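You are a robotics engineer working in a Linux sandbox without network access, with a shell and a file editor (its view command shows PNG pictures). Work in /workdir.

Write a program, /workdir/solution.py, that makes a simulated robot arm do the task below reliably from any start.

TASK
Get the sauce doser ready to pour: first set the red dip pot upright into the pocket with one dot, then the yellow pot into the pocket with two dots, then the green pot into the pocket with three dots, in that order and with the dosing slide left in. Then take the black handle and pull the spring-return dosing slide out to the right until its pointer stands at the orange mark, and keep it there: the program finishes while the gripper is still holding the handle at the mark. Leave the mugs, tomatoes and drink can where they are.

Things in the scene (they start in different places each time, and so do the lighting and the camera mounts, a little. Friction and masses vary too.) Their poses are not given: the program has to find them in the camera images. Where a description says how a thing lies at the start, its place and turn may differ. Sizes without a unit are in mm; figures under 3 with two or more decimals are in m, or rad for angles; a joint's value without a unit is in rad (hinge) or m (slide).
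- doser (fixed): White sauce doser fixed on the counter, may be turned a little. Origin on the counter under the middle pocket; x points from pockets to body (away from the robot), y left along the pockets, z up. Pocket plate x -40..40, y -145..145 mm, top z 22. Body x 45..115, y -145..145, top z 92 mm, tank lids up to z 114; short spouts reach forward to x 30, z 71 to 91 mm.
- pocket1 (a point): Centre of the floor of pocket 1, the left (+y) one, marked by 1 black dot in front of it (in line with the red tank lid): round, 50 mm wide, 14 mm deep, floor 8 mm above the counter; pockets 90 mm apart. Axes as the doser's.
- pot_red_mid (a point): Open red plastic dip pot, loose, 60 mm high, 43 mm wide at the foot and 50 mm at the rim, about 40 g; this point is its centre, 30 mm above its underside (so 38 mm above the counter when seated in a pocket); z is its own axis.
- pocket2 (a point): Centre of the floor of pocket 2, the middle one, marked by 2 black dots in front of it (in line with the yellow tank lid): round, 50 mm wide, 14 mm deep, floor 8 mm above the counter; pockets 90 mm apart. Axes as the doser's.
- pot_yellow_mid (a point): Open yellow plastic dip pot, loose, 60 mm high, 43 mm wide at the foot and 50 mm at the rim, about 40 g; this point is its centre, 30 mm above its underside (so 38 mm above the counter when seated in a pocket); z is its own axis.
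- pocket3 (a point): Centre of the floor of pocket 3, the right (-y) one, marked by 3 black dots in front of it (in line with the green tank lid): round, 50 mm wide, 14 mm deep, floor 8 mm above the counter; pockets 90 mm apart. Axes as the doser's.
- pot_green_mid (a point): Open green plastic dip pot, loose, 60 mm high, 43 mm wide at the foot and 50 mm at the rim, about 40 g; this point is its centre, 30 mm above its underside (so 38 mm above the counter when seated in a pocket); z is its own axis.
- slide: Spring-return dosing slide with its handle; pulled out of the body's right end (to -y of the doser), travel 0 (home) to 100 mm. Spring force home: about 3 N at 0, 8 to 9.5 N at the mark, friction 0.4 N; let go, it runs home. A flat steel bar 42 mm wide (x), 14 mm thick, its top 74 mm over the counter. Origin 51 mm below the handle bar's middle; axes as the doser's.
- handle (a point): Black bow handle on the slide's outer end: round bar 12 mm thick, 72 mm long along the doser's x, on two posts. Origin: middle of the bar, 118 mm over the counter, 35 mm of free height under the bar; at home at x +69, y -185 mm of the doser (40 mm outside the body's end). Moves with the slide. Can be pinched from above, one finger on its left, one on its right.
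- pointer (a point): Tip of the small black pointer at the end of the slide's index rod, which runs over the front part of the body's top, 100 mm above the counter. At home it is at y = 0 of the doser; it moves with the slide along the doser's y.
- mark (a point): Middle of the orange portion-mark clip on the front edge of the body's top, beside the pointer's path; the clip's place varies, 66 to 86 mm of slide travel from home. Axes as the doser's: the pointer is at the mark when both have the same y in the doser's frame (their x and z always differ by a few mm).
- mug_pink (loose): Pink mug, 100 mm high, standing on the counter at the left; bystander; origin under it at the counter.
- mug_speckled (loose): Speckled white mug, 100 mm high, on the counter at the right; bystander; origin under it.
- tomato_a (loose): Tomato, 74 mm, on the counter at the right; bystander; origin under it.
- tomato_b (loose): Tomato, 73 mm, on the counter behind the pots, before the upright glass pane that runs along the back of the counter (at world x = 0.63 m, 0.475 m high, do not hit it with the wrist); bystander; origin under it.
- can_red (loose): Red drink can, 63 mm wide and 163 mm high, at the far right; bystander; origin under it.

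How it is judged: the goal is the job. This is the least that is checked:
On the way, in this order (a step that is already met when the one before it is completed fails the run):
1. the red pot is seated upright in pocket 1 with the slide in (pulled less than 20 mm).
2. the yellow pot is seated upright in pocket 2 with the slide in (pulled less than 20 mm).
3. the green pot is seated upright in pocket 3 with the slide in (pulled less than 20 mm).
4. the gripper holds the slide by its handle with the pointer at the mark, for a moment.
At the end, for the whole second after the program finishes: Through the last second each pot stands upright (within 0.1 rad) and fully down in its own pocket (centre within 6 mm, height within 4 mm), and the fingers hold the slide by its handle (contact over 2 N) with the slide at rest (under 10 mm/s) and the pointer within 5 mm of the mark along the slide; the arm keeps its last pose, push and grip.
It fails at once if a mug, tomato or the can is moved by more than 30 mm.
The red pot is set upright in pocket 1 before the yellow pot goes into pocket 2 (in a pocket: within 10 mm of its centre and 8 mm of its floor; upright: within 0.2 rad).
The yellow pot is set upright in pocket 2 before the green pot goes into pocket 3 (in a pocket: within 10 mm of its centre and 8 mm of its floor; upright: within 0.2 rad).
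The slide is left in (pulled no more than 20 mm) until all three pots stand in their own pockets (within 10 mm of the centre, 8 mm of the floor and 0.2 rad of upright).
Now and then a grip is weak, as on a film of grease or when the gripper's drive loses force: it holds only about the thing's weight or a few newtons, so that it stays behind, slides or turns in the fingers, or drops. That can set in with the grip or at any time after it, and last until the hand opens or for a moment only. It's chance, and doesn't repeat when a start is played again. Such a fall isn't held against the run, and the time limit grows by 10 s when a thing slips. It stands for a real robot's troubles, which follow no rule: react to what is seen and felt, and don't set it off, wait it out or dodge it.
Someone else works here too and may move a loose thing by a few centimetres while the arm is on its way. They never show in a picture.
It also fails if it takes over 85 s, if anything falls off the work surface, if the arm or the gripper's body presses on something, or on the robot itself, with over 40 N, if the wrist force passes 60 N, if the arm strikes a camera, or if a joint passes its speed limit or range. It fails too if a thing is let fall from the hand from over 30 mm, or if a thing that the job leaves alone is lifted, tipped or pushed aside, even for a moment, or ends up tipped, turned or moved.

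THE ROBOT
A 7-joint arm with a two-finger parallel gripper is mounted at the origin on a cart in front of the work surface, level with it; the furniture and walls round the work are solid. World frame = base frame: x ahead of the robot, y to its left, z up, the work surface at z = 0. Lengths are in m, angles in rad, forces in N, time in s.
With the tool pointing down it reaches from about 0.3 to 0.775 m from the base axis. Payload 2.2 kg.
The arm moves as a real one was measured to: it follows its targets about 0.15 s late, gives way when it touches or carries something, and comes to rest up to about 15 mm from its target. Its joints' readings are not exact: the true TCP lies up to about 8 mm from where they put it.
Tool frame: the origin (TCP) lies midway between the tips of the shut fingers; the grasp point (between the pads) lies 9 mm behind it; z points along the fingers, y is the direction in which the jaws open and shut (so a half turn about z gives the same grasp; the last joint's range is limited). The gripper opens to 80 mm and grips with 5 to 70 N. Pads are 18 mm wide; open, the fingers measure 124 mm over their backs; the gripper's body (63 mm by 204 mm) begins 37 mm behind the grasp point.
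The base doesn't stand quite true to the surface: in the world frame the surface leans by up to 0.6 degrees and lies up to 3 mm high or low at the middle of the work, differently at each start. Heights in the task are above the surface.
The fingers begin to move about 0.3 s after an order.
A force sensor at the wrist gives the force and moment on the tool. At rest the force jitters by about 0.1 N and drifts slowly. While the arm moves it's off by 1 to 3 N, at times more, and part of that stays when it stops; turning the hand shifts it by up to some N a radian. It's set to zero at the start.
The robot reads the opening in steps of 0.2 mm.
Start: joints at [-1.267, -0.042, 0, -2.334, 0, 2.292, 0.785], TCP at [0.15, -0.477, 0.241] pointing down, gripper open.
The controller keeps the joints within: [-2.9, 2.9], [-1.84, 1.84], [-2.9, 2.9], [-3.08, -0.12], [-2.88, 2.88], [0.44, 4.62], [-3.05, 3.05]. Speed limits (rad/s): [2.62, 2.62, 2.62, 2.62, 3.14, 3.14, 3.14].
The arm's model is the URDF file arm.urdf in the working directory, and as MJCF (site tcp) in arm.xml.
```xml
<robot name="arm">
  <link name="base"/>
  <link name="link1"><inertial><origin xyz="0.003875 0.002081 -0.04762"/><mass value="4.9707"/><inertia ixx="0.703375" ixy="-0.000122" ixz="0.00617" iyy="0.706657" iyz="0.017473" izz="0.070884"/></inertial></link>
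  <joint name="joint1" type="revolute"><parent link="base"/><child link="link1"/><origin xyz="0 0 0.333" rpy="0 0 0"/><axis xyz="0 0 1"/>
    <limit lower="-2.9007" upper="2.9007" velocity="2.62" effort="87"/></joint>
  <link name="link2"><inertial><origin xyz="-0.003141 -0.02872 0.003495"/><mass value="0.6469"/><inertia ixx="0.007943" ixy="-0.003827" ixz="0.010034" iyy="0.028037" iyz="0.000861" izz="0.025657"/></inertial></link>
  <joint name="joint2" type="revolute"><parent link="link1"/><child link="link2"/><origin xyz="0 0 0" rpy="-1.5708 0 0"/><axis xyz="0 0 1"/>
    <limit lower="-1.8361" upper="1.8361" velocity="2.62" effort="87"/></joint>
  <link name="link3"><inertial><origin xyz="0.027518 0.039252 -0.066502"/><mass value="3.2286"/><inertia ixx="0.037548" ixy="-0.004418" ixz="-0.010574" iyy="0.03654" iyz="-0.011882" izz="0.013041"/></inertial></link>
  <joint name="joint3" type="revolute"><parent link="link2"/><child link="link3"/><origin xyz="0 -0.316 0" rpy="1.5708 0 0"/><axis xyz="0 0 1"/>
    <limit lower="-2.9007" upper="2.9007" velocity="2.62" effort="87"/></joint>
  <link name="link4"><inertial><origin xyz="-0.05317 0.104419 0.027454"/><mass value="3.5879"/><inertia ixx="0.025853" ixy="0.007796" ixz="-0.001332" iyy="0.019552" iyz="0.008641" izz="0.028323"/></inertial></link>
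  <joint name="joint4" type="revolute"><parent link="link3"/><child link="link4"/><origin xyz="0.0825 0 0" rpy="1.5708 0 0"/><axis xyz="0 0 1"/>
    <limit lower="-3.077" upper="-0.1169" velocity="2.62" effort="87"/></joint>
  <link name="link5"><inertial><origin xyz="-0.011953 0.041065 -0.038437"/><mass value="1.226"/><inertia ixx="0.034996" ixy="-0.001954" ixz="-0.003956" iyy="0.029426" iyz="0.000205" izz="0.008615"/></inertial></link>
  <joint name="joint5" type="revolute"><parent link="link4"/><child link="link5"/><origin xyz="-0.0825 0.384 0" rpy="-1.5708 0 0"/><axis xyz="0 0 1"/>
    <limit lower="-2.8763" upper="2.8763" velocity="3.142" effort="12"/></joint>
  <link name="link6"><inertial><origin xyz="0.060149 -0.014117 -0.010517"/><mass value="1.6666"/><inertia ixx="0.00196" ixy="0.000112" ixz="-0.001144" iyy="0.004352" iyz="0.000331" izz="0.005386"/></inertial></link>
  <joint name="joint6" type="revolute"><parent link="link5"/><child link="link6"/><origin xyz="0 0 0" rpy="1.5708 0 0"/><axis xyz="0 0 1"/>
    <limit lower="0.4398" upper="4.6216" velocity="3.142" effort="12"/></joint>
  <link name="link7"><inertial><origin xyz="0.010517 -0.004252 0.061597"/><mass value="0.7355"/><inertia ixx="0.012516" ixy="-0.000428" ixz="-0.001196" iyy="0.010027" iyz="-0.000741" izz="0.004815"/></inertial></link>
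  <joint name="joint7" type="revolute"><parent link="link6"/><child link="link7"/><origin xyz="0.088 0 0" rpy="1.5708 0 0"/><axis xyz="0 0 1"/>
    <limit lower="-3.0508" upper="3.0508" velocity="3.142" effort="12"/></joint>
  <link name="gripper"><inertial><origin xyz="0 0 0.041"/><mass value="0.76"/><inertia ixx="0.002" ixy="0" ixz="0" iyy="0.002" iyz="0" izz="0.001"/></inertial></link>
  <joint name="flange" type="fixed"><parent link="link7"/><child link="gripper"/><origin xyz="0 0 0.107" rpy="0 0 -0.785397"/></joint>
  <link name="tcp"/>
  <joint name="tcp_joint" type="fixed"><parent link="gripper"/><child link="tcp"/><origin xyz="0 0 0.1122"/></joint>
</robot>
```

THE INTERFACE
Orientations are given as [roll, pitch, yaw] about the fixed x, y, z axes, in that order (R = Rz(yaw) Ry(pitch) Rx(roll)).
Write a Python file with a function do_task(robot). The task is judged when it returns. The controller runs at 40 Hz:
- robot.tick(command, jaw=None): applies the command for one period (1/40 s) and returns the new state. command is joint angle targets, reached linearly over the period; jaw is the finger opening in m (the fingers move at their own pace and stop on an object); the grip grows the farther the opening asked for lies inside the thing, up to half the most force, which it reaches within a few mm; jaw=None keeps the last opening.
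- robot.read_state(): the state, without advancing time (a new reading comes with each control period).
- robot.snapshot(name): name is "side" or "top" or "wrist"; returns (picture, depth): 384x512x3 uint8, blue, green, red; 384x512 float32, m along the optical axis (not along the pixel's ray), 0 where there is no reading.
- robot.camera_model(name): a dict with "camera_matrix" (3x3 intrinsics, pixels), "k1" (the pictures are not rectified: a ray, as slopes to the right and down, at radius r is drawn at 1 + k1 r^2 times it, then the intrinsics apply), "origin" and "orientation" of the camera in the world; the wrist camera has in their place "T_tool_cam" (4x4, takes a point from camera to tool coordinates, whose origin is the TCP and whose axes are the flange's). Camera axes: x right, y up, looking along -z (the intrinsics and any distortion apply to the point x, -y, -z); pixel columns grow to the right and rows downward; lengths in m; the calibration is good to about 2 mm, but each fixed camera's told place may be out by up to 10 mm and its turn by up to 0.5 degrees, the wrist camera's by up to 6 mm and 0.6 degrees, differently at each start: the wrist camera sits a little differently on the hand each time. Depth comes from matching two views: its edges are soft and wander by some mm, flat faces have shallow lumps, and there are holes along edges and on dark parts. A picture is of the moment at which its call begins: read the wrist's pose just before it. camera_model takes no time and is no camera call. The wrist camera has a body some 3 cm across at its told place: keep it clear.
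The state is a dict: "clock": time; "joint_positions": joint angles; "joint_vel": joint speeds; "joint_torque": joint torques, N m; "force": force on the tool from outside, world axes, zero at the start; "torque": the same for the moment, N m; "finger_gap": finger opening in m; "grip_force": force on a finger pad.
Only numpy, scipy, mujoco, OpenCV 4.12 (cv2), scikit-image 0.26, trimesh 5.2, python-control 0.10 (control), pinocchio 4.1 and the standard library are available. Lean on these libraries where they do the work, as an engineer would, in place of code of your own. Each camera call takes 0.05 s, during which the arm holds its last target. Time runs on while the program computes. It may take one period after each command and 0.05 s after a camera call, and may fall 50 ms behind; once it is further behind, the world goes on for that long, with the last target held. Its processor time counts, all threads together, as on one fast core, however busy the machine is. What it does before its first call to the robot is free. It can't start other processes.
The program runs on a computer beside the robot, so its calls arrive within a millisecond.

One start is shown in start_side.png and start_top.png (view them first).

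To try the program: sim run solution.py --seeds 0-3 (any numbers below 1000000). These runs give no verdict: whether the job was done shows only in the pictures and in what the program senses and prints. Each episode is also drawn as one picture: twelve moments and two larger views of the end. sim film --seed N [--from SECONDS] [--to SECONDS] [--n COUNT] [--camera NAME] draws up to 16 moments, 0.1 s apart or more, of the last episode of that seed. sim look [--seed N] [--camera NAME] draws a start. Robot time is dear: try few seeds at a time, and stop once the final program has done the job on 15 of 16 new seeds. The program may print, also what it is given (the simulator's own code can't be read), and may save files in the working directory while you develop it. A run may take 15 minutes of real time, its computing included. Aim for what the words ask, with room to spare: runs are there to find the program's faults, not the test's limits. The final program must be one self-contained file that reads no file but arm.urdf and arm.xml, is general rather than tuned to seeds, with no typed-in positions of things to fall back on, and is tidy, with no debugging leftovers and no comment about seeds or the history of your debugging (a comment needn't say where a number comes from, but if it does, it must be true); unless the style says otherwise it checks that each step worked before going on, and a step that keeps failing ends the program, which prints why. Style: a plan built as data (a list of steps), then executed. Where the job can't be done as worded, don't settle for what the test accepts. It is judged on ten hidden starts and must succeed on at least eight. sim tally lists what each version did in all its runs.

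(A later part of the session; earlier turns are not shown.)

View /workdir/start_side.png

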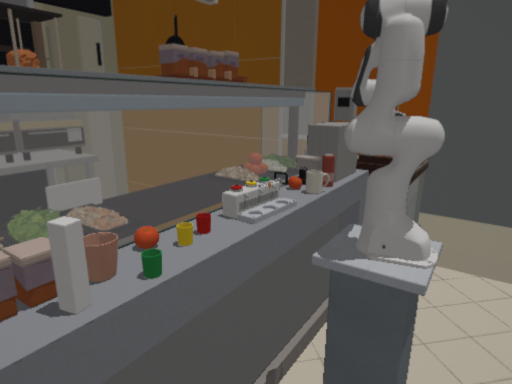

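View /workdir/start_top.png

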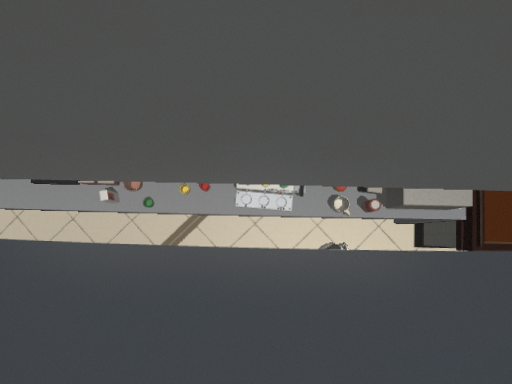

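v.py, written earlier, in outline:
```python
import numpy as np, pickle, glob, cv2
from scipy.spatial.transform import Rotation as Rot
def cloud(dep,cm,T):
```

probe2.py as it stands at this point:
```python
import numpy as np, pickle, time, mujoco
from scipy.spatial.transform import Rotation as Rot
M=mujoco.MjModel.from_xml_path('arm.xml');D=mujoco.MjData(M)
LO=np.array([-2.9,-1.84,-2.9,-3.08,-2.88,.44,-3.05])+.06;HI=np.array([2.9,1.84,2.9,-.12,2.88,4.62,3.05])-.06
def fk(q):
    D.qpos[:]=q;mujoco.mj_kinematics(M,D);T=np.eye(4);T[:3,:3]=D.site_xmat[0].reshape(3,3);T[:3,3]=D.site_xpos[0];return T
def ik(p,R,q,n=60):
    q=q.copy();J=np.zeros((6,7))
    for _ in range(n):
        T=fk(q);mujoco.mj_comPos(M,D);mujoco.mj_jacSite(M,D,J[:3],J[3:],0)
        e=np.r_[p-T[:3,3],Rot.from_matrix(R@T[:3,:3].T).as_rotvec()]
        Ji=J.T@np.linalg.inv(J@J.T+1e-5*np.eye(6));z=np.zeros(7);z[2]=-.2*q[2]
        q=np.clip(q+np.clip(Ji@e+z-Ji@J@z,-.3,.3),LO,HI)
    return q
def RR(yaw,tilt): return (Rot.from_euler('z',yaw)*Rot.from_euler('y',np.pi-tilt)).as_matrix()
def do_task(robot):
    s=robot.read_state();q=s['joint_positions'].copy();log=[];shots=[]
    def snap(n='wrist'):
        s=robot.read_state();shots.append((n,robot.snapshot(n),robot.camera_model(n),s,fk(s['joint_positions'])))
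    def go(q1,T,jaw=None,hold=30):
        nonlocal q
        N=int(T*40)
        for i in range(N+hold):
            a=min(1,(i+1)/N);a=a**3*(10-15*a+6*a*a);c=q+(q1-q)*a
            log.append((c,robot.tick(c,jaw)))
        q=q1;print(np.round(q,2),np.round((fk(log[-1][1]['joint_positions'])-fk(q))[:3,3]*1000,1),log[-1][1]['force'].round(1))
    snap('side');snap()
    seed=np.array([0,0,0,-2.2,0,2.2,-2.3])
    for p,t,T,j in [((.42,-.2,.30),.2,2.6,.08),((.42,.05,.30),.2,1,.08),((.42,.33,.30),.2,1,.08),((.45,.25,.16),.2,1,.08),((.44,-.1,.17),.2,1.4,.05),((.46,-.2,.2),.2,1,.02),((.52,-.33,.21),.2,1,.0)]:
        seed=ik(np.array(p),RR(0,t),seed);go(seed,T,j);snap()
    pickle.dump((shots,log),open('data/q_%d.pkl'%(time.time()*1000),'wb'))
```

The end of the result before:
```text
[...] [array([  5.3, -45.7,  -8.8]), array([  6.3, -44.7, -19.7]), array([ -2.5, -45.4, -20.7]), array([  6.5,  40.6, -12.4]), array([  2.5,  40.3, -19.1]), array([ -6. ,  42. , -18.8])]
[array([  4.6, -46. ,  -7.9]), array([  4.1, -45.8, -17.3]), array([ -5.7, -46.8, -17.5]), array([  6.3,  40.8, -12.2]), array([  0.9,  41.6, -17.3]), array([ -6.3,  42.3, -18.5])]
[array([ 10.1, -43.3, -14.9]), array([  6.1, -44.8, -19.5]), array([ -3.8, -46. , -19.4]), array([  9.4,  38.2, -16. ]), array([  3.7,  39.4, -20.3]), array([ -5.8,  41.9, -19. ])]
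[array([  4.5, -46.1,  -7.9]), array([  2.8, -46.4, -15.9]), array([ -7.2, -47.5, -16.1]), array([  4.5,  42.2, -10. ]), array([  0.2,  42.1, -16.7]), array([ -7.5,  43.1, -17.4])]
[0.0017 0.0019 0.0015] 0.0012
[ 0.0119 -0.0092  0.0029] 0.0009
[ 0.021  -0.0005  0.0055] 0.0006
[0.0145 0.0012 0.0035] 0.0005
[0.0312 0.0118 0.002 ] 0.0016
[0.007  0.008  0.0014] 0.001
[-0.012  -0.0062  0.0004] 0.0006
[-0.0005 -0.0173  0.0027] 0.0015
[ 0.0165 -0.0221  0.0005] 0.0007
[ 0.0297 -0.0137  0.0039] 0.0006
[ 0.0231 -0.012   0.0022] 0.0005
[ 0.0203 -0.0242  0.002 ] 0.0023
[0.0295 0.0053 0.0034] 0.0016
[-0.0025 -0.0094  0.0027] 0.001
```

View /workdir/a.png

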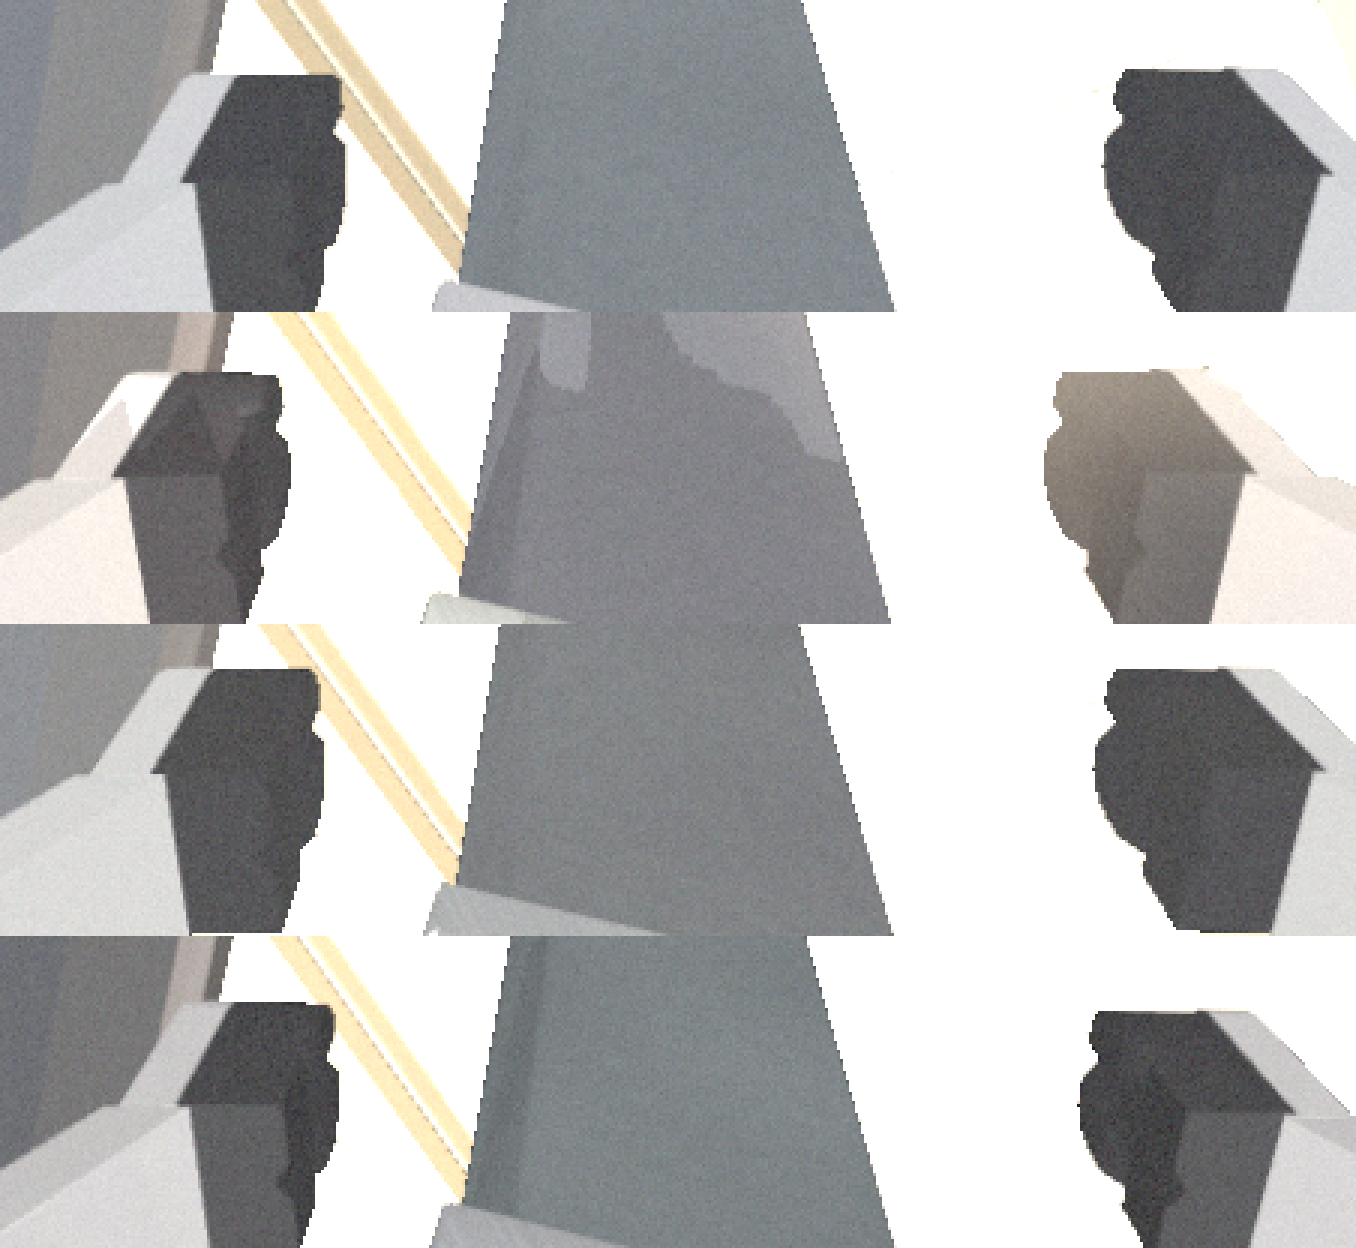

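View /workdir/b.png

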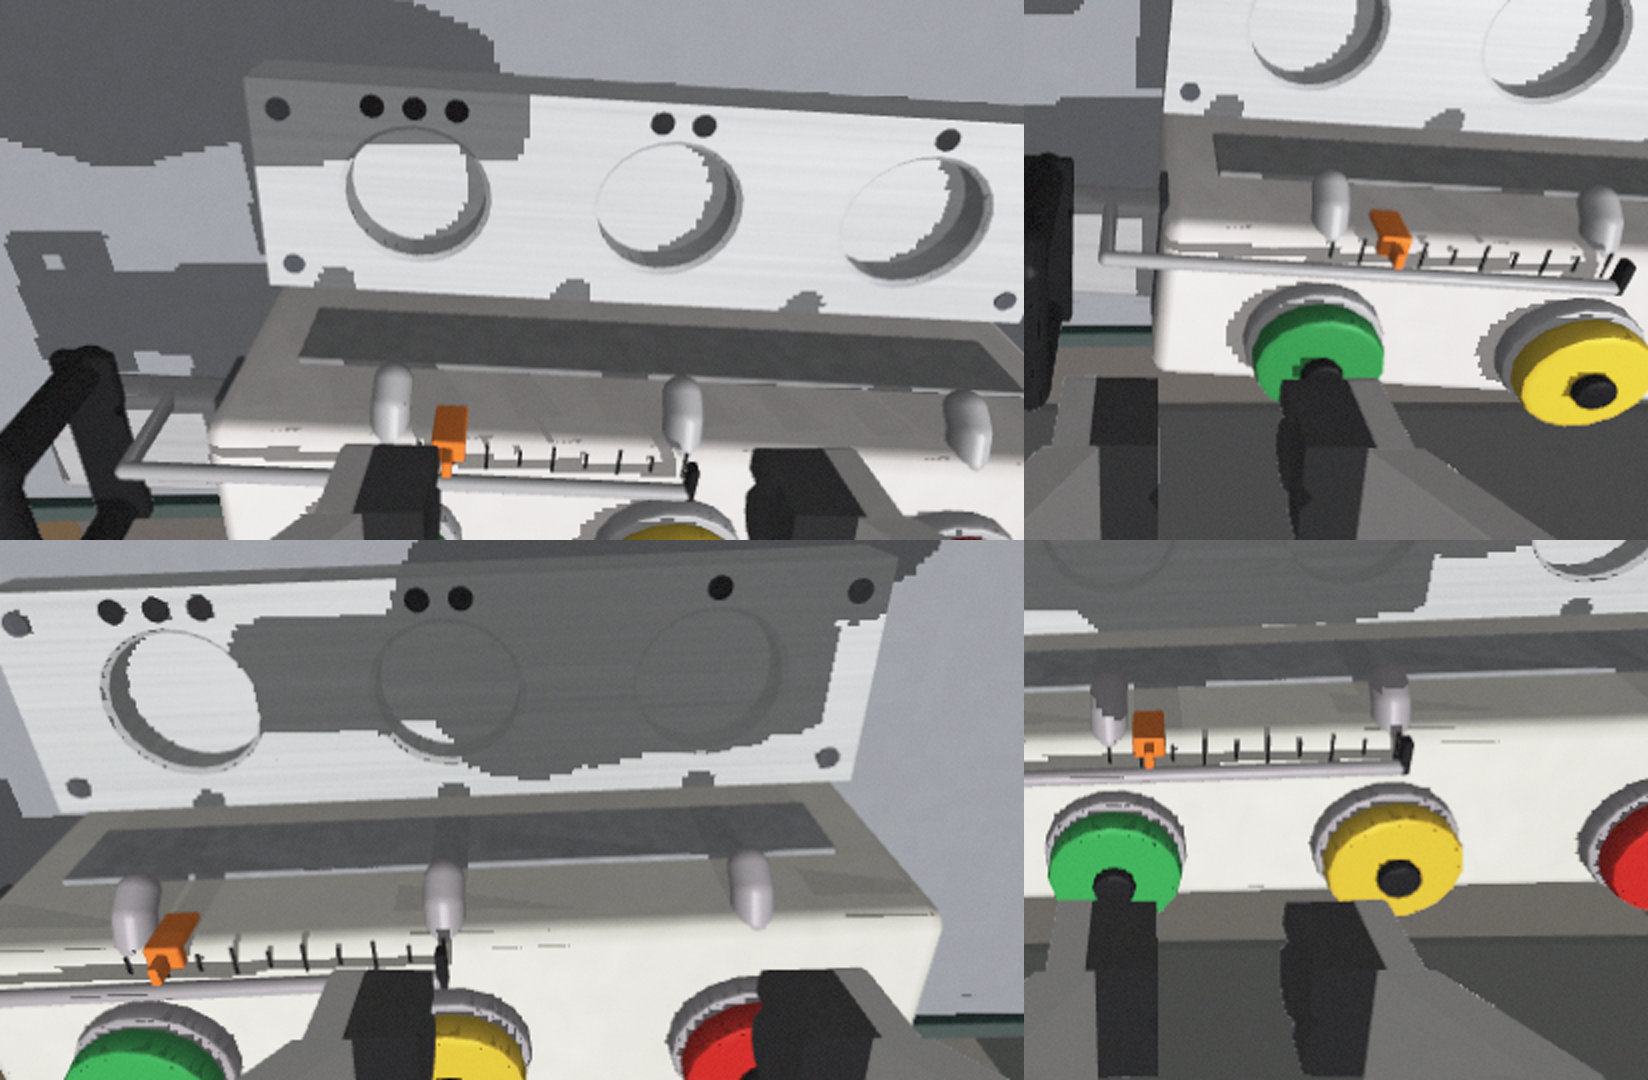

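```bash
cd /workdir; cat > v5.py <<'E'
from v import *
import probe2 as p2
from scipy.ndimage import map_coordinates
from scipy.optimize import least_squares, minimize
Q=[pickle.load(open(f,'rb')) for f in sorted(glob.glob('data/q_*'))]
def proj(P,T,cm):
    c=(P-T[:3,3])@T[:3,:3];s=np.stack([c[...,0]/-c[...,2],c[...,1]/c[...,2]],-1)
    s=s*(1+cm['k1']*(s*s).sum(-1,keepdims=True));K=cm['camera_matrix'];return s*K[0,0]+K[:2,2]
def edges(g,geo):
    y0,y1,zc,y2,y3=geo;a=np.linspace(.1,.9,10)[:,None];Dk=[];L=[];e=.35
    for s in(-1,1):
        m=np.array([1,s,1]);o=np.array([0,g/2,0])
        for A,B,n in(((8.8,y0,0),(8.8,y1,zc),(0,1,0)),((8.8,y2,zc),(0,y3,zc),(0,1,0)),((8.8,2,0),(8.8,y0-1,0),(0,0,2)),((8.8,y2,zc),(8.8,y1,zc),(0,0,-2))):
            p=np.array(A)*(1-a)+np.array(B)*a+o;n=np.array(n)*e
            Dk.append((p-n)*m);L.append((p+n)*m)
    return np.vstack(Dk)/1e3,np.vstack(L)/1e3
def score(shots,t,geo,sig):
    tot=0
    for s in shots:
        T=s[2]['T_tool_cam'].copy();T[:3,3]+=t/1e3;Dk,L=edges(s[3]['finger_gap']*1e3,geo)
        g=s[5][sig];f=lambda P:map_coordinates(g,proj(P,T,s[2]).T[::-1],order=1,mode='nearest')
        tot+=(f(L)-f(Dk)).mean()
    return tot
S=[[list(s)+[{k:cv2.GaussianBlur(np.log(s[1][0].mean(2)+10).astype('f'),(0,0),k) for k in(4,2,1)}] for s in sh[1:] if True] for sh,_ in Q]
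S=[[s[i] for i in(0,5,6,7)] for s in S]
x=np.r_[0,2,0,0,2,0,10,10,-17.5,8,8.]
for sig in(4,2,1,1):
    x=minimize(lambda x:-score(S[0],x[:3],x[6:],sig)-score(S[1],x[3:6],x[6:],sig),x,method='Powell').x;print(x.round(2))
rows=[]
for k in(0,1):
  r=[]
  for s in S[k]:
    T=s[2]['T_tool_cam'].copy();T[:3,3]+=x[3*k:3*k+3]/1e3;im=cv2.resize(np.clip(s[1][0]*1.8,0,255).astype('u1'),None,fx=3,fy=3)
    for P,c in zip(edges(s[3]['finger_gap']*1e3,x[6:]),((0,0,255),(0,255,0))):
        for u in proj(P,T,s[2]): cv2.circle(im,tuple(((u+.5)*3).astype(int).tolist()),1,c,-1)
    r.append(im[850:,300:])
  rows.append(np.vstack(r))
cv2.imwrite('a.png',rows[0])
# ortho views of the plate
out=[]
for k,(sh,_) in enumerate(Q):
  for i in (2,6):
    s=sh[i];T=s[2]['T_tool_cam'].copy();T[:3,3]+=x[3*k:3*k+3]/1e3;T=s[4]@T
    g=s[1][0].mean(2).astype('f');r=g/cv2.morphologyEx(g,cv2.MORPH_CLOSE,np.ones((19,19)))
    n,lab,st,ce=cv2.connectedComponentsWithStats((r<.65).astype('u1'));P=cloud(s[1][1],s[2],T)
    U=[];W=[]
    for j in range(1,n):
        p=P[int(ce[j][1]),int(ce[j][0])]
        if 25<st[j,4]<250 and st[j,4]>.6*st[j,2]*st[j,3] and .015<p[2]<.035: U.append(ce[j]);W.append(p)
    U=np.array(U);W=np.array(W);o=np.argsort(W[:,1]);print(k,i,(W[o]*1e3).round(1).tolist())
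    out.append((s,T,U[o],W[o]))
pickle.dump(out,open('data/o.pkl','wb'))
seed=np.array([-.5,0,0,-2.2,0,2.2,-2.8])
for p,yaw in(((.54,-.47,.11),0),((.54,-.47,.11),.12),((.52,-.5,.11),.15),((.56,-.45,.11),.15)):
  for t in(0,.15,.3):
    q=p2.ik(np.array(p),p2.RR(yaw,t),seed,400);print(p,yaw,t,q.round(2),(p2.fk(q)[:3,3]-p).round(4),Rot.from_matrix(p2.fk(q)[:3,:3].T@p2.RR(yaw,t)).magnitude().round(3))
E
python3 v5.py
```

View /workdir/a.png

```text
[  4.15   1.22   2.71  -0.94   1.47   5.5    9.26   8.33 -14.66   7.61
   7.63]
[  4.09   1.18   2.64  -0.9    1.42   5.42   9.22   8.58 -14.4    7.78
   7.71]
[  4.1    1.18   2.55  -0.91   1.4    5.4    9.09   8.76 -14.42   7.77
   7.73]
[  4.1    1.18   2.55  -0.91   1.4    5.39   9.11   8.76 -14.42   7.77
   7.73]
0 2 [[481.3, -200.8, 17.7], [421.7, -196.8, 18.4], [487.2, -186.5, 18.3], [421.3, -165.3, 18.2], [422.4, -152.1, 18.6], [423.1, -138.3, 21.1], [494.9, -98.2, 18.5], [428.1, -68.9, 18.5], [429.6, -55.2, 17.9], [503.0, -7.2, 15.3], [436.6, 27.4, 17.4], [502.7, 66.9, 16.4]]
0 6 [[486.3, -195.5, 19.9], [426.2, -190.7, 20.2], [491.2, -180.8, 19.4], [426.3, -160.2, 18.8], [427.6, -146.4, 19.3], [427.9, -132.4, 20.8], [498.1, -91.5, 18.5], [433.5, -63.2, 18.7], [433.9, -50.1, 20.0], [505.0, -2.6, 19.2], [440.5, 33.3, 18.4], [506.3, 73.2, 19.6]]
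1 2 [[417.3, -278.6, 18.7], [477.2, -277.5, 18.4], [412.8, -247.4, 18.9], [413.2, -233.6, 18.0], [411.2, -150.9, 15.5], [411.1, -137.3, 17.5]]
1 6 [[422.4, -270.4, 20.8], [482.3, -269.1, 21.0], [419.0, -240.1, 19.5], [418.3, -225.9, 20.0], [488.3, -224.5, 20.3], [418.2, -212.6, 18.6], [430.9, -204.7, 18.2], [416.2, -144.0, 18.4], [486.3, -135.8, 18.1], [415.9, -130.1, 17.5], [482.5, -106.5, 16.4], [414.0, -47.3, 15.8], [483.9, -46.5, 16.6], [415.9, -1.7, 15.3], [475.0, -1.1, 17.0]]
Traceback (most recent call last):
  File "/workdir/v5.py", line 56, in <module>
    q=p2.ik(np.array(p),p2.RR(yaw,t),seed,400);print(p,yaw,t,q.round(2),(p2.fk(q)[:3,3]-p).round(4),Rot.from_matrix(p2.fk(q)[:3,:3].T@p2.RR(yaw,t)).magnitude().round(3))
                                                                                                    ^^^^^^^^^^^^^^^^^^^^^^^^^^^^^^^^^^^^^^^^^^^^^^^^^^^^^^^^^^^^^^^^^
AttributeError: 'float' object has no attribute 'round'
```

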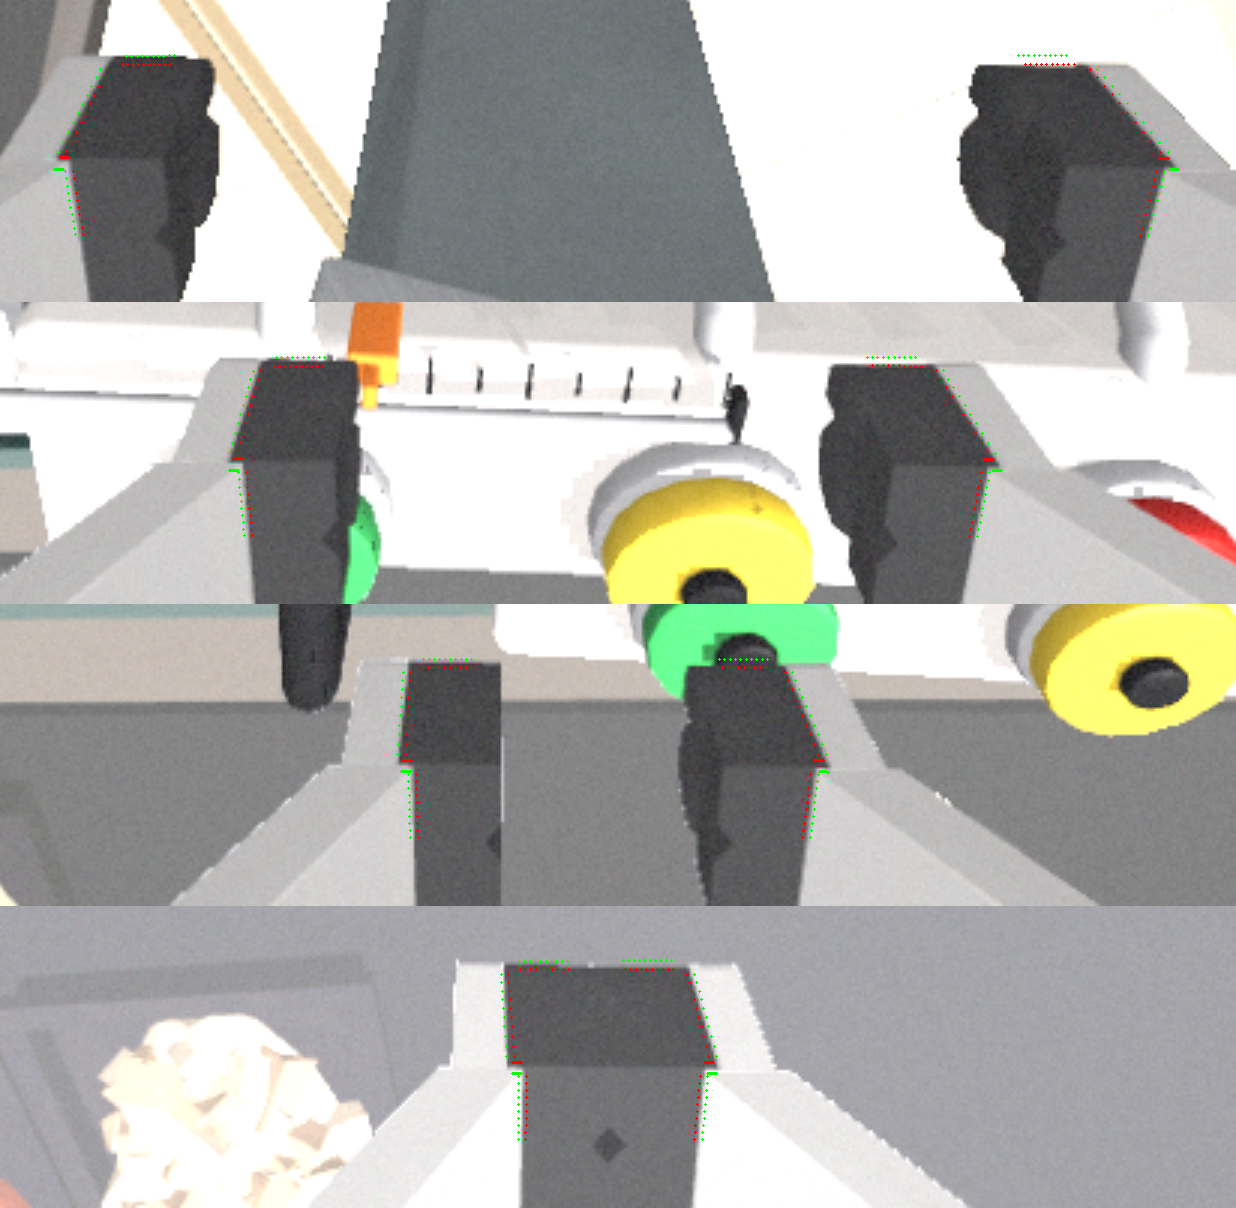

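```bash
cd /workdir; cat > v6.py <<'E'
from v import *
import probe2 as p2
from scipy.optimize import least_squares
np.set_printoptions(suppress=True,linewidth=150)
Q=[pickle.load(open(f,'rb')) for f in sorted(glob.glob('data/q_*'))]
def proj(P,T,cm):
    c=(P-T[:3,3])@T[:3,:3];s=np.stack([c[...,0]/-c[...,2],c[...,1]/c[...,2]],-1)
    s=s*(1+cm['k1']*(s*s).sum(-1,keepdims=True));K=cm['camera_matrix'];return s*K[0,0]+K[:2,2]
def model(g):
    xd,sp,xs,ys=g
    return np.array([(xd,y,22) for y in(90,-sp/2,sp/2,-90-sp,-90,-90+sp)]+[(a*xs,b*ys,22) for a in(-1,1) for b in(-1,1)])/1e3
tt=[(4.1,1.18,2.55),(-.91,1.4,5.39)];init=[(.462,-.067,-.08),(.447,-.138,.01)]
def pose(x):
    T=np.eye(4);T[:3,:3]=Rot.from_rotvec(x[3:]).as_matrix();T[:3,3]=x[:3];return T
V=[]
for k,(sh,_) in enumerate(Q):
  for i in (2,3,6,7):
    s=sh[i];T=s[2]['T_tool_cam'].copy();T[:3,3]+=np.array(tt[k])/1e3;T=s[4]@T
    g=s[1][0].mean(2).astype('f');r=g/cv2.morphologyEx(g,cv2.MORPH_CLOSE,np.ones((23,23)))
    n,lab,st,ce=cv2.connectedComponentsWithStats((r<.65).astype('u1'))
    U=np.array([ce[j] for j in range(1,n) if 20<st[j,4]<250 and st[j,4]>.62*st[j,2]*st[j,3] and .7<st[j,2]/st[j,3]<1.4])
    best=None
    for dx in np.arange(-.012,.012,.002):
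      for dy in np.arange(-.012,.012,.002):
        x=np.r_[init[k][0]+dx,init[k][1]+dy,-.003,0,0,init[k][2]];D=pose(x)
        d=np.linalg.norm(proj(model((-33,13.5,30,133))@D[:3,:3].T+D[:3,3],T,s[2])[:,None]-U,axis=2);c=np.minimum(d.min(1),8).sum()
        if best is None or c<best[0]:best=(c,x,d)
    _,x,d=best;j=np.where(d.min(1)<7)[0];V.append((k,i,s,T,j,U[d.argmin(1)[j]],x))
def res(z):
    o=[]
    for n,(k,i,s,T,j,U,x) in enumerate(V):
        D=pose(z[3+6*n:9+6*n]);o.append((proj(model(np.r_[GX,z[:3]])[j]@D[:3,:3].T+D[:3,3],T,s[2])-U).ravel());o.append(z[6+6*n:8+6*n]*3)
    return np.concatenate(o)
for GX in(-32,-33,-34):
    r=least_squares(res,np.r_[13.5,30,133,np.concatenate([v[6] for v in V])],loss='soft_l1',f_scale=.3,x_scale='jac');print(GX,r.cost,r.x[:3])
    if GX==-33: z=r.x
rows=[]
for n,v in enumerate(V):
    x=z[3+6*n:9+6*n];print(v[0],v[1],len(v[4]),(x[:3]*1e3).round(1),np.degrees(x[3:]).round(2),v[2][4][:3,3].round(3))
    if v[1]==6:
        D=pose(x);yy,xx=np.meshgrid(np.arange(-150,150,.2),np.arange(-45,45,.2));P=np.stack([xx,yy,xx*0+22],-1)/1e3
        u=proj(P@D[:3,:3].T+D[:3,3],v[3],v[2][2]).astype('f');im=cv2.remap(v[2][1][0],u[...,0],u[...,1],cv2.INTER_CUBIC)
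        for y in(-90,0,90):
            for a in np.arange(0,6.28,.2): cv2.circle(im,(int((y+150+25*np.cos(a))*5),int((45+25*np.sin(a))*5)),1,(0,0,255),-1)
        for xq in(-40,40): cv2.line(im,(0,(xq+45)*5),(300,(xq+45)*5),(0,255,0))
        rows.append(im)
    if v[1] in(2,7):
        D=pose(x);P=cloud(v[2][1][1],v[2][2],np.linalg.inv(D)@v[3])*1e3;h=cv2.cvtColor(v[2][1][0],cv2.COLOR_BGR2HSV)
        for nm,a,b in(('org',9,18),('yel',20,35),('grn',55,85)):
            m=(h[...,0]>=a)&(h[...,0]<=b)&(h[...,1]>150)&(P[...,2]>60)&(P[...,0]<110)&(abs(P[...,1])<140)&(v[2][1][1]>0)
            if m.sum()>20:print('    ',nm,np.percentile(P[m],[3,50,97],axis=0).T.round().tolist())
cv2.imwrite('a.png',np.vstack(rows))
seed=np.array([-.5,0,0,-2.2,0,2.2,-2.8])
for p,yaw in(((.54,-.47,.11),0),((.54,-.47,.11),.12),((.52,-.5,.11),.15),((.56,-.45,.11),.15)):
  for t in(0,.15,.3):
    q=p2.ik(np.array(p),p2.RR(yaw,t),seed,400);print(p,yaw,t,q.round(2),(p2.fk(q)[:3,3]-p).round(4),round(Rot.from_matrix(p2.fk(q)[:3,:3].T@p2.RR(yaw,t)).magnitude(),3))
E
python3 v6.py
```

View /workdir/a.png

```text
-32 3.0736150994748854 [ 13.92645362  29.58687003 134.30275079]
-33 0.4610283694447763 [ 13.96519665  30.04877817 134.94806982]
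-34 3.531813395131862 [ 14.01153787  30.59386178 135.59392337]
0 2 9 [462.6 -64.   -5.1] [-0.39  0.71 -4.61] [ 0.42  -0.202  0.296]
     org [[40.0, 42.0, 48.0], [-76.0, -72.0, -67.0], [82.0, 95.0, 102.0]]
     yel [[66.0, 81.0, 103.0], [-21.0, -5.0, 16.0], [104.0, 110.0, 113.0]]
     grn [[67.0, 83.0, 103.0], [-109.0, -93.0, -72.0], [104.0, 110.0, 111.0]]
0 3 9 [469.9 -62.9  -0.7] [-0.38 -0.51 -4.61] [0.419 0.05  0.297]
0 6 9 [467.1 -58.6  -3.1] [ 0.02  0.02 -4.15] [ 0.441 -0.1    0.164]
0 7 7 [464.8 -60.5  -3.8] [-0.1   0.19 -4.21] [ 0.458 -0.201  0.197]
     org [[41.0, 42.0, 49.0], [-76.0, -73.0, -67.0], [83.0, 94.0, 102.0]]
     yel [[66.0, 80.0, 104.0], [-21.0, -6.0, 15.0], [102.0, 109.0, 111.0]]
     grn [[67.0, 79.0, 94.0], [-110.0, -95.0, -73.0], [104.0, 109.0, 111.0]]
1 2 10 [ 445.1 -142.8   -6.5] [-1.22 -0.33  1.14] [ 0.42  -0.202  0.296]
     org [[40.0, 43.0, 50.0], [-82.0, -77.0, -73.0], [85.0, 94.0, 100.0]]
     yel [[67.0, 82.0, 104.0], [-20.0, -2.0, 18.0], [103.0, 108.0, 110.0]]
     grn [[68.0, 83.0, 104.0], [-109.0, -90.0, -71.0], [104.0, 109.0, 110.0]]
1 3 5 [ 453.  -141.6    0.3] [-1.4  -1.31  1.09] [0.419 0.05  0.297]
1 6 10 [ 450.  -136.1   -4.5] [-0.78 -0.77  1.6 ] [ 0.441 -0.1    0.164]
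1 7 7 [ 448.1 -138.    -5. ] [ 0.05 -2.24  1.57] [ 0.458 -0.201  0.197]
     org [[42.0, 44.0, 51.0], [-80.0, -76.0, -72.0], [82.0, 93.0, 100.0]]
     yel [[69.0, 82.0, 103.0], [-19.0, -1.0, 19.0], [98.0, 105.0, 108.0]]
     grn [[69.0, 82.0, 97.0], [-107.0, -88.0, -70.0], [102.0, 107.0, 108.0]]
(0.54, -0.47, 0.11) 0 0 [-0.79  0.76  0.09 -1.49 -0.08  2.25 -2.99] [ 0.  0. -0.] 0.038
(0.54, -0.47, 0.11) 0 0.15 [-0.93  0.72  0.23 -1.62 -0.07  2.43 -2.99] [ 0.  0. -0.] 0.078
(0.54, -0.47, 0.11) 0 0.3 [-1.12  0.72  0.42 -1.72 -0.11  2.61 -2.99] [ 0.  0. -0.] 0.104
(0.54, -0.47, 0.11) 0.12 0 [-0.9   0.77  0.23 -1.49 -0.2   2.24 -2.99] [ 0.  0. -0.] 0.094
(0.54, -0.47, 0.11) 0.12 0.15 [-1.05  0.75  0.38 -1.6  -0.2   2.4  -2.99] [ 0.  0. -0.] 0.127
(0.54, -0.47, 0.11) 0.12 0.3 [-1.25  0.78  0.57 -1.69 -0.26  2.55 -2.99] [ 0.  0. -0.] 0.142
(0.52, -0.5, 0.11) 0.15 0 [-1.01  0.8   0.31 -1.45 -0.28  2.21 -2.99] [ 0.  0. -0.] 0.133
(0.52, -0.5, 0.11) 0.15 0.15 [-1.17  0.8   0.47 -1.56 -0.29  2.36 -2.99] [ 0.  0. -0.] 0.161
(0.52, -0.5, 0.11) 0.15 0.3 [-1.37  0.84  0.66 -1.64 -0.36  2.49 -2.99] [ 0.  0. -0.] 0.171
(0.56, -0.45, 0.11) 0.15 0 [-0.85  0.78  0.22 -1.47 -0.19  2.23 -2.99] [ 0.  0. -0.] 0.09
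(0.56, -0.45, 0.11) 0.15 0.15 [-1.    0.76  0.36 -1.59 -0.19  2.4  -2.99] [ 0.  0. -0.] 0.123
(0.56, -0.45, 0.11) 0.15 0.3 [-1.2   0.78  0.56 -1.68 -0.25  2.55 -2.99] [ 0.  0. -0.] 0.139
```

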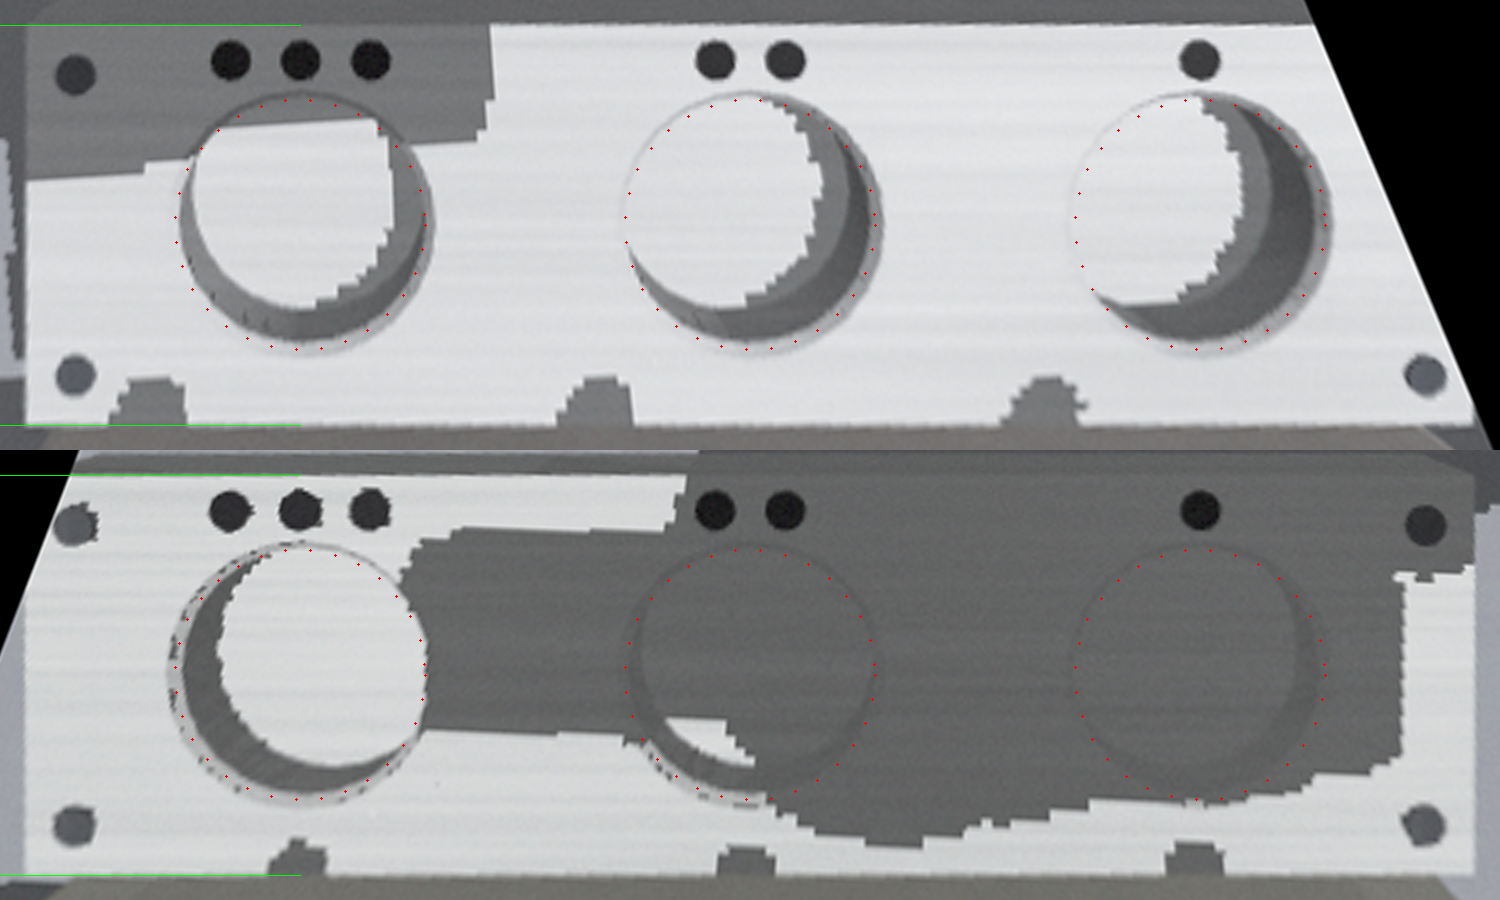

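```bash
cd /workdir; python3 - <<'E'
s=open('probe2.py').read()
a=s.index("    for p,t,T,j in");b=s.index("    pickle.dump")
s=s[:a]+'''    c=np.array([.45,-.065,.18]);seed=ik(c,RR(0,.15),seed);go(seed,2.8,.08,20);snap();q0=seed
    for d in [(0,.03,0),(0,-.03,0),(0,.03,0),(.03,0,0),(-.03,0,0),(0,0,.03),(0,0,-.03)]:
        go(ik(c+d,RR(0,.15),q0),.4,None,14);snap();go(q0,.4,None,18);snap()
    for j in range(7):
      for sg in(1,-1):
        e=np.zeros(7);e[j]=sg*.05;go(q0+e,.3,None,4);go(q0,.3,None,16);snap()
'''+s[b:].replace('data/q_','data/h_')
open('probe3.py','w').write(s.replace(";print(np.round(q,2)",";(np.round(q,2)"))
E
sim run probe3.py --seeds 3
cat > v7.py <<'E'
exec(open('v6.py').read().split("V=[]")[0])
sh,log=pickle.load(open(glob.glob('data/h_*')[0],'rb'));k=0
W=model((-33,14,30,135))
for n_,s in enumerate(sh[2:]):
    Tc=s[2]['T_tool_cam'].copy();Tc[:3,3]+=np.array(tt[k])/1e3;T=s[4]@Tc
    g=s[1][0].mean(2).astype('f');r=g/cv2.morphologyEx(g,cv2.MORPH_CLOSE,np.ones((23,23)))
    n,lab,st,ce=cv2.connectedComponentsWithStats((r<.65).astype('u1'))
    U=np.array([ce[j] for j in range(1,n) if 20<st[j,4]<250 and st[j,4]>.62*st[j,2]*st[j,3] and .7<st[j,2]/st[j,3]<1.4])
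    best=None
    for dx in np.arange(-.012,.012,.002):
      for dy in np.arange(-.012,.012,.002):
        x=np.r_[init[k][0]+dx,init[k][1]+dy,-.003,0,0,init[k][2]];D=pose(x)
        d=np.linalg.norm(proj(W@D[:3,:3].T+D[:3,3],T,s[2])[:,None]-U,axis=2);c=np.minimum(d.min(1),8).sum()
        if best is None or c<best[0]:best=(c,x,d)
    _,x,d=best;j=np.where(d.min(1)<7)[0];U=U[d.argmin(1)[j]]
    r=least_squares(lambda x:(proj(W[j]@pose(x)[:3,:3].T+x[:3],T,s[2])-U).ravel(),x,loss='soft_l1',f_scale=.3,x_scale='jac');x=r.x
    print(n_,len(j),(x[:3]*1e3).round(1),np.degrees(x[3:]).round(2),(s[4][:3,3]*1e3).round(1),round(r.cost,2))
# self-motion
from scipy.optimize import least_squares as ls
for p,yaw in(((.545,-.46,.11),.12),((.5,-.46,.11),-.12)):
  for t in(0,.15):
   for q3 in(-1,-.6,-.3,0,.3,.6,1):
    def f(y):
        T=p2.fk(np.insert(y,2,q3));return np.r_[T[:3,3]-p,Rot.from_matrix(T[:3,:3].T@p2.RR(yaw,t)).as_rotvec()]
    r=ls(f,[-.7-q3*.7,.7,-1.5,0,2.3,-3]);print(yaw,t,q3,r.x.round(2),round(r.cost,6))
E
python3 v7.py
```

```text
seed 3: ran (32.86 s, 0.11 s of it while the program computed)
  peaks (forces smoothed over 0.04 s; joint_speed as a share of its limit): {'wrist_N': 1.69, 'joint_speed': 0.63}; upsets: ['pot_red was moved 25 mm at 2.2 s']
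seed 3 drawn, picture: /workdir/pics/film_7_3.png
1 run
0 2 [448.1 -57.9  -9.7] [-5.55 -9.38  1.08] [451.  -66.1 174. ] 0.0
1 2 [448.  -57.8  -8.1] [-4.2  -8.74  1.39] [451.  -35.2 174.2] 0.0
2 2 [447.8 -57.8  -9.9] [ -6.45 -10.97   1.78] [447.9 -66.8 174.5] 0.0
3 1 [450.  -57.9  -3.1] [ 0.08 -0.05 -4.6 ] [445.3 -96.6 176.7] 0.0
4 2 [448.3 -58.   -9.7] [-5.41 -8.88  0.91] [450.3 -64.6 176. ] 0.0
5 2 [447.3 -57.8  -9.2] [-5.26 -9.53  2.26] [451.3 -33.4 174.1] 0.0
6 2 [448.4 -57.7  -8.6] [-4.86 -8.14  0.46] [447.8 -66.  174.2] 0.0
7 2 [447.6 -58.1  -8.6] [ -7.04 -11.27   1.68] [475.9 -65.9 175.7] 0.0
8 2 [448.1 -57.8  -9.5] [ -5.76 -10.14   1.33] [451.4 -63.2 175.4] 0.0
9 2 [448.2 -57.3  -9. ] [-5.94 -6.5   0.14] [420.3 -63.5 176. ] 0.0
10 2 [448.1 -57.9 -10.2] [-5.98 -8.28  0.84] [445.2 -66.2 176.2] 0.0
11 2 [446.9 -59.2 -11.6] [-7.85 -9.09  1.69] [453.5 -66.8 206.8] 0.0
12 2 [447.6 -57.5  -9.5] [-6.14 -9.14  1.38] [446.1 -66.3 174.8] 0.0
13 2 [449.  -56.5  -8.8] [-5.03 -9.28  0.66] [445.6 -66.6 144.2] 0.0
14 2 [447.4 -57.3 -10. ] [-6.2  -9.75  1.73] [452.9 -67.1 176.2] 0.0
15 2 [447.4 -57.3  -9.9] [-6.2  -9.82  1.75] [452.9 -67.  176.1] 0.0
16 2 [447.5 -57.1  -9.1] [ -5.89 -10.06   1.71] [453.3 -64.2 176.1] 0.0
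17 2 [448.2 -57.3  -7.9] [-5.18 -9.05  0.8 ] [453.7 -64.2 175.6] 0.0
18 2 [448.6 -57.6  -9.5] [-4.79 -7.39  0.3 ] [448.3 -63.4 175.2] 0.0
19 2 [447.7 -57.2  -9.4] [-5.54 -9.16  1.35] [448.1 -66.3 175.4] 0.0
20 2 [447.6 -57.2  -9.6] [-5.5  -9.91  1.77] [448.5 -63.5 175.5] 0.0
21 2 [448.6 -57.4  -8.4] [-4.73 -7.93  0.36] [450.  -63.7 174.9] 0.0
22 2 [447.4 -57.3  -9.3] [ -6.05 -10.17   1.83] [451.5 -63.9 176.1] 0.0
23 2 [448.1 -57.   -8.2] [ -4.97 -10.16   1.34] [451.5 -64.2 176.1] 0.0
24 2 [447.4 -57.3  -9.9] [-5.73 -9.6   1.74] [451.4 -64.6 176.1] 0.0
25 2 [447.8 -57.2  -8.8] [-5.38 -9.13  1.22] [452.7 -65.  176.6] 0.0
26 2 [447.9 -57.9  -9.5] [-6.03 -8.52  0.92] [447.3 -63.9 174.2] 0.0
27 2 [447.8 -57.4  -9.3] [-5.06 -9.95  1.62] [447.2 -64.3 174.2] 0.0
28 2 [448.  -57.9 -10.5] [-6.13 -9.87  1.48] [447.2 -64.3 174.2] 0.0
0.12 0 -1 [ 0.    1.07 -1.45  0.95  2.   -3.63] 0.0
0.12 0 -0.6 [-0.24  0.86 -1.48  0.54  2.17 -3.46] 0.0
0.12 0 -0.3 [-0.46  0.78 -1.5   0.27  2.24 -3.32] 0.0
0.12 0 0 [-0.7   0.75 -1.51 -0.    2.26 -3.18] 0.0
0.12 0 0.3 [-0.94  0.78 -1.5  -0.27  2.24 -3.03] 0.0
0.12 0 0.6 [-1.16  0.86 -1.48 -0.54  2.17 -2.89] 0.0
0.12 0 1 [-1.41  1.07 -1.45 -0.95  2.   -2.72] 0.0
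0.12 0.15 -1 [ 0.02  1.04 -1.55  1.11  2.07 -3.76] 0.0
0.12 0.15 -0.6 [-0.23  0.82 -1.58  0.72  2.28 -3.61] 0.0
0.12 0.15 -0.3 [-0.47  0.73 -1.6   0.45  2.37 -3.47] 0.0
0.12 0.15 0 [-0.72  0.7  -1.62  0.17  2.42 -3.32] 0.0
0.12 0.15 0.3 [-0.98  0.73 -1.62 -0.12  2.42 -3.15] 0.0
0.12 0.15 0.6 [-1.22  0.81 -1.61 -0.44  2.37 -2.97] 0.0
0.12 0.15 1 [-1.49  1.05 -1.56 -0.9   2.19 -2.75] 0.0
-0.12 0 -1 [ 0.04  0.99 -1.62  0.93  2.07 -3.47] 0.0
-0.12 0 -0.6 [-0.24  0.76 -1.66  0.52  2.25 -3.28] 0.0
-0.12 0 -0.3 [-0.48  0.67 -1.68  0.25  2.31 -3.13] 0.0
-0.12 0 0 [-0.74  0.65 -1.68 -0.    2.33 -2.98] 0.0
-0.12 0 0.3 [-1.    0.67 -1.68 -0.25  2.31 -2.83] 0.0
-0.12 0 0.6 [-1.25  0.76 -1.66 -0.52  2.25 -2.68] 0.0
-0.12 0 1 [-1.53  0.99 -1.62 -0.93  2.07 -2.49] 0.0
-0.12 0.15 -1 [ 0.07  0.95 -1.73  1.1   2.17 -3.61] 0.0
-0.12 0.15 -0.6 [-0.22  0.71 -1.76  0.7   2.39 -3.44] 0.0
-0.12 0.15 -0.3 [-0.48  0.63 -1.79  0.43  2.48 -3.28] 0.0
-0.12 0.15 0 [-0.76  0.6  -1.8   0.15  2.52 -3.11] 0.0
-0.12 0.15 0.3 [-1.04  0.63 -1.8  -0.14  2.52 -2.93] 0.0
-0.12 0.15 0.6 [-1.3   0.71 -1.79 -0.46  2.47 -2.73] 0.0
-0.12 0.15 1 [-1.61  0.96 -1.74 -0.93  2.28 -2.49] 0.0
```

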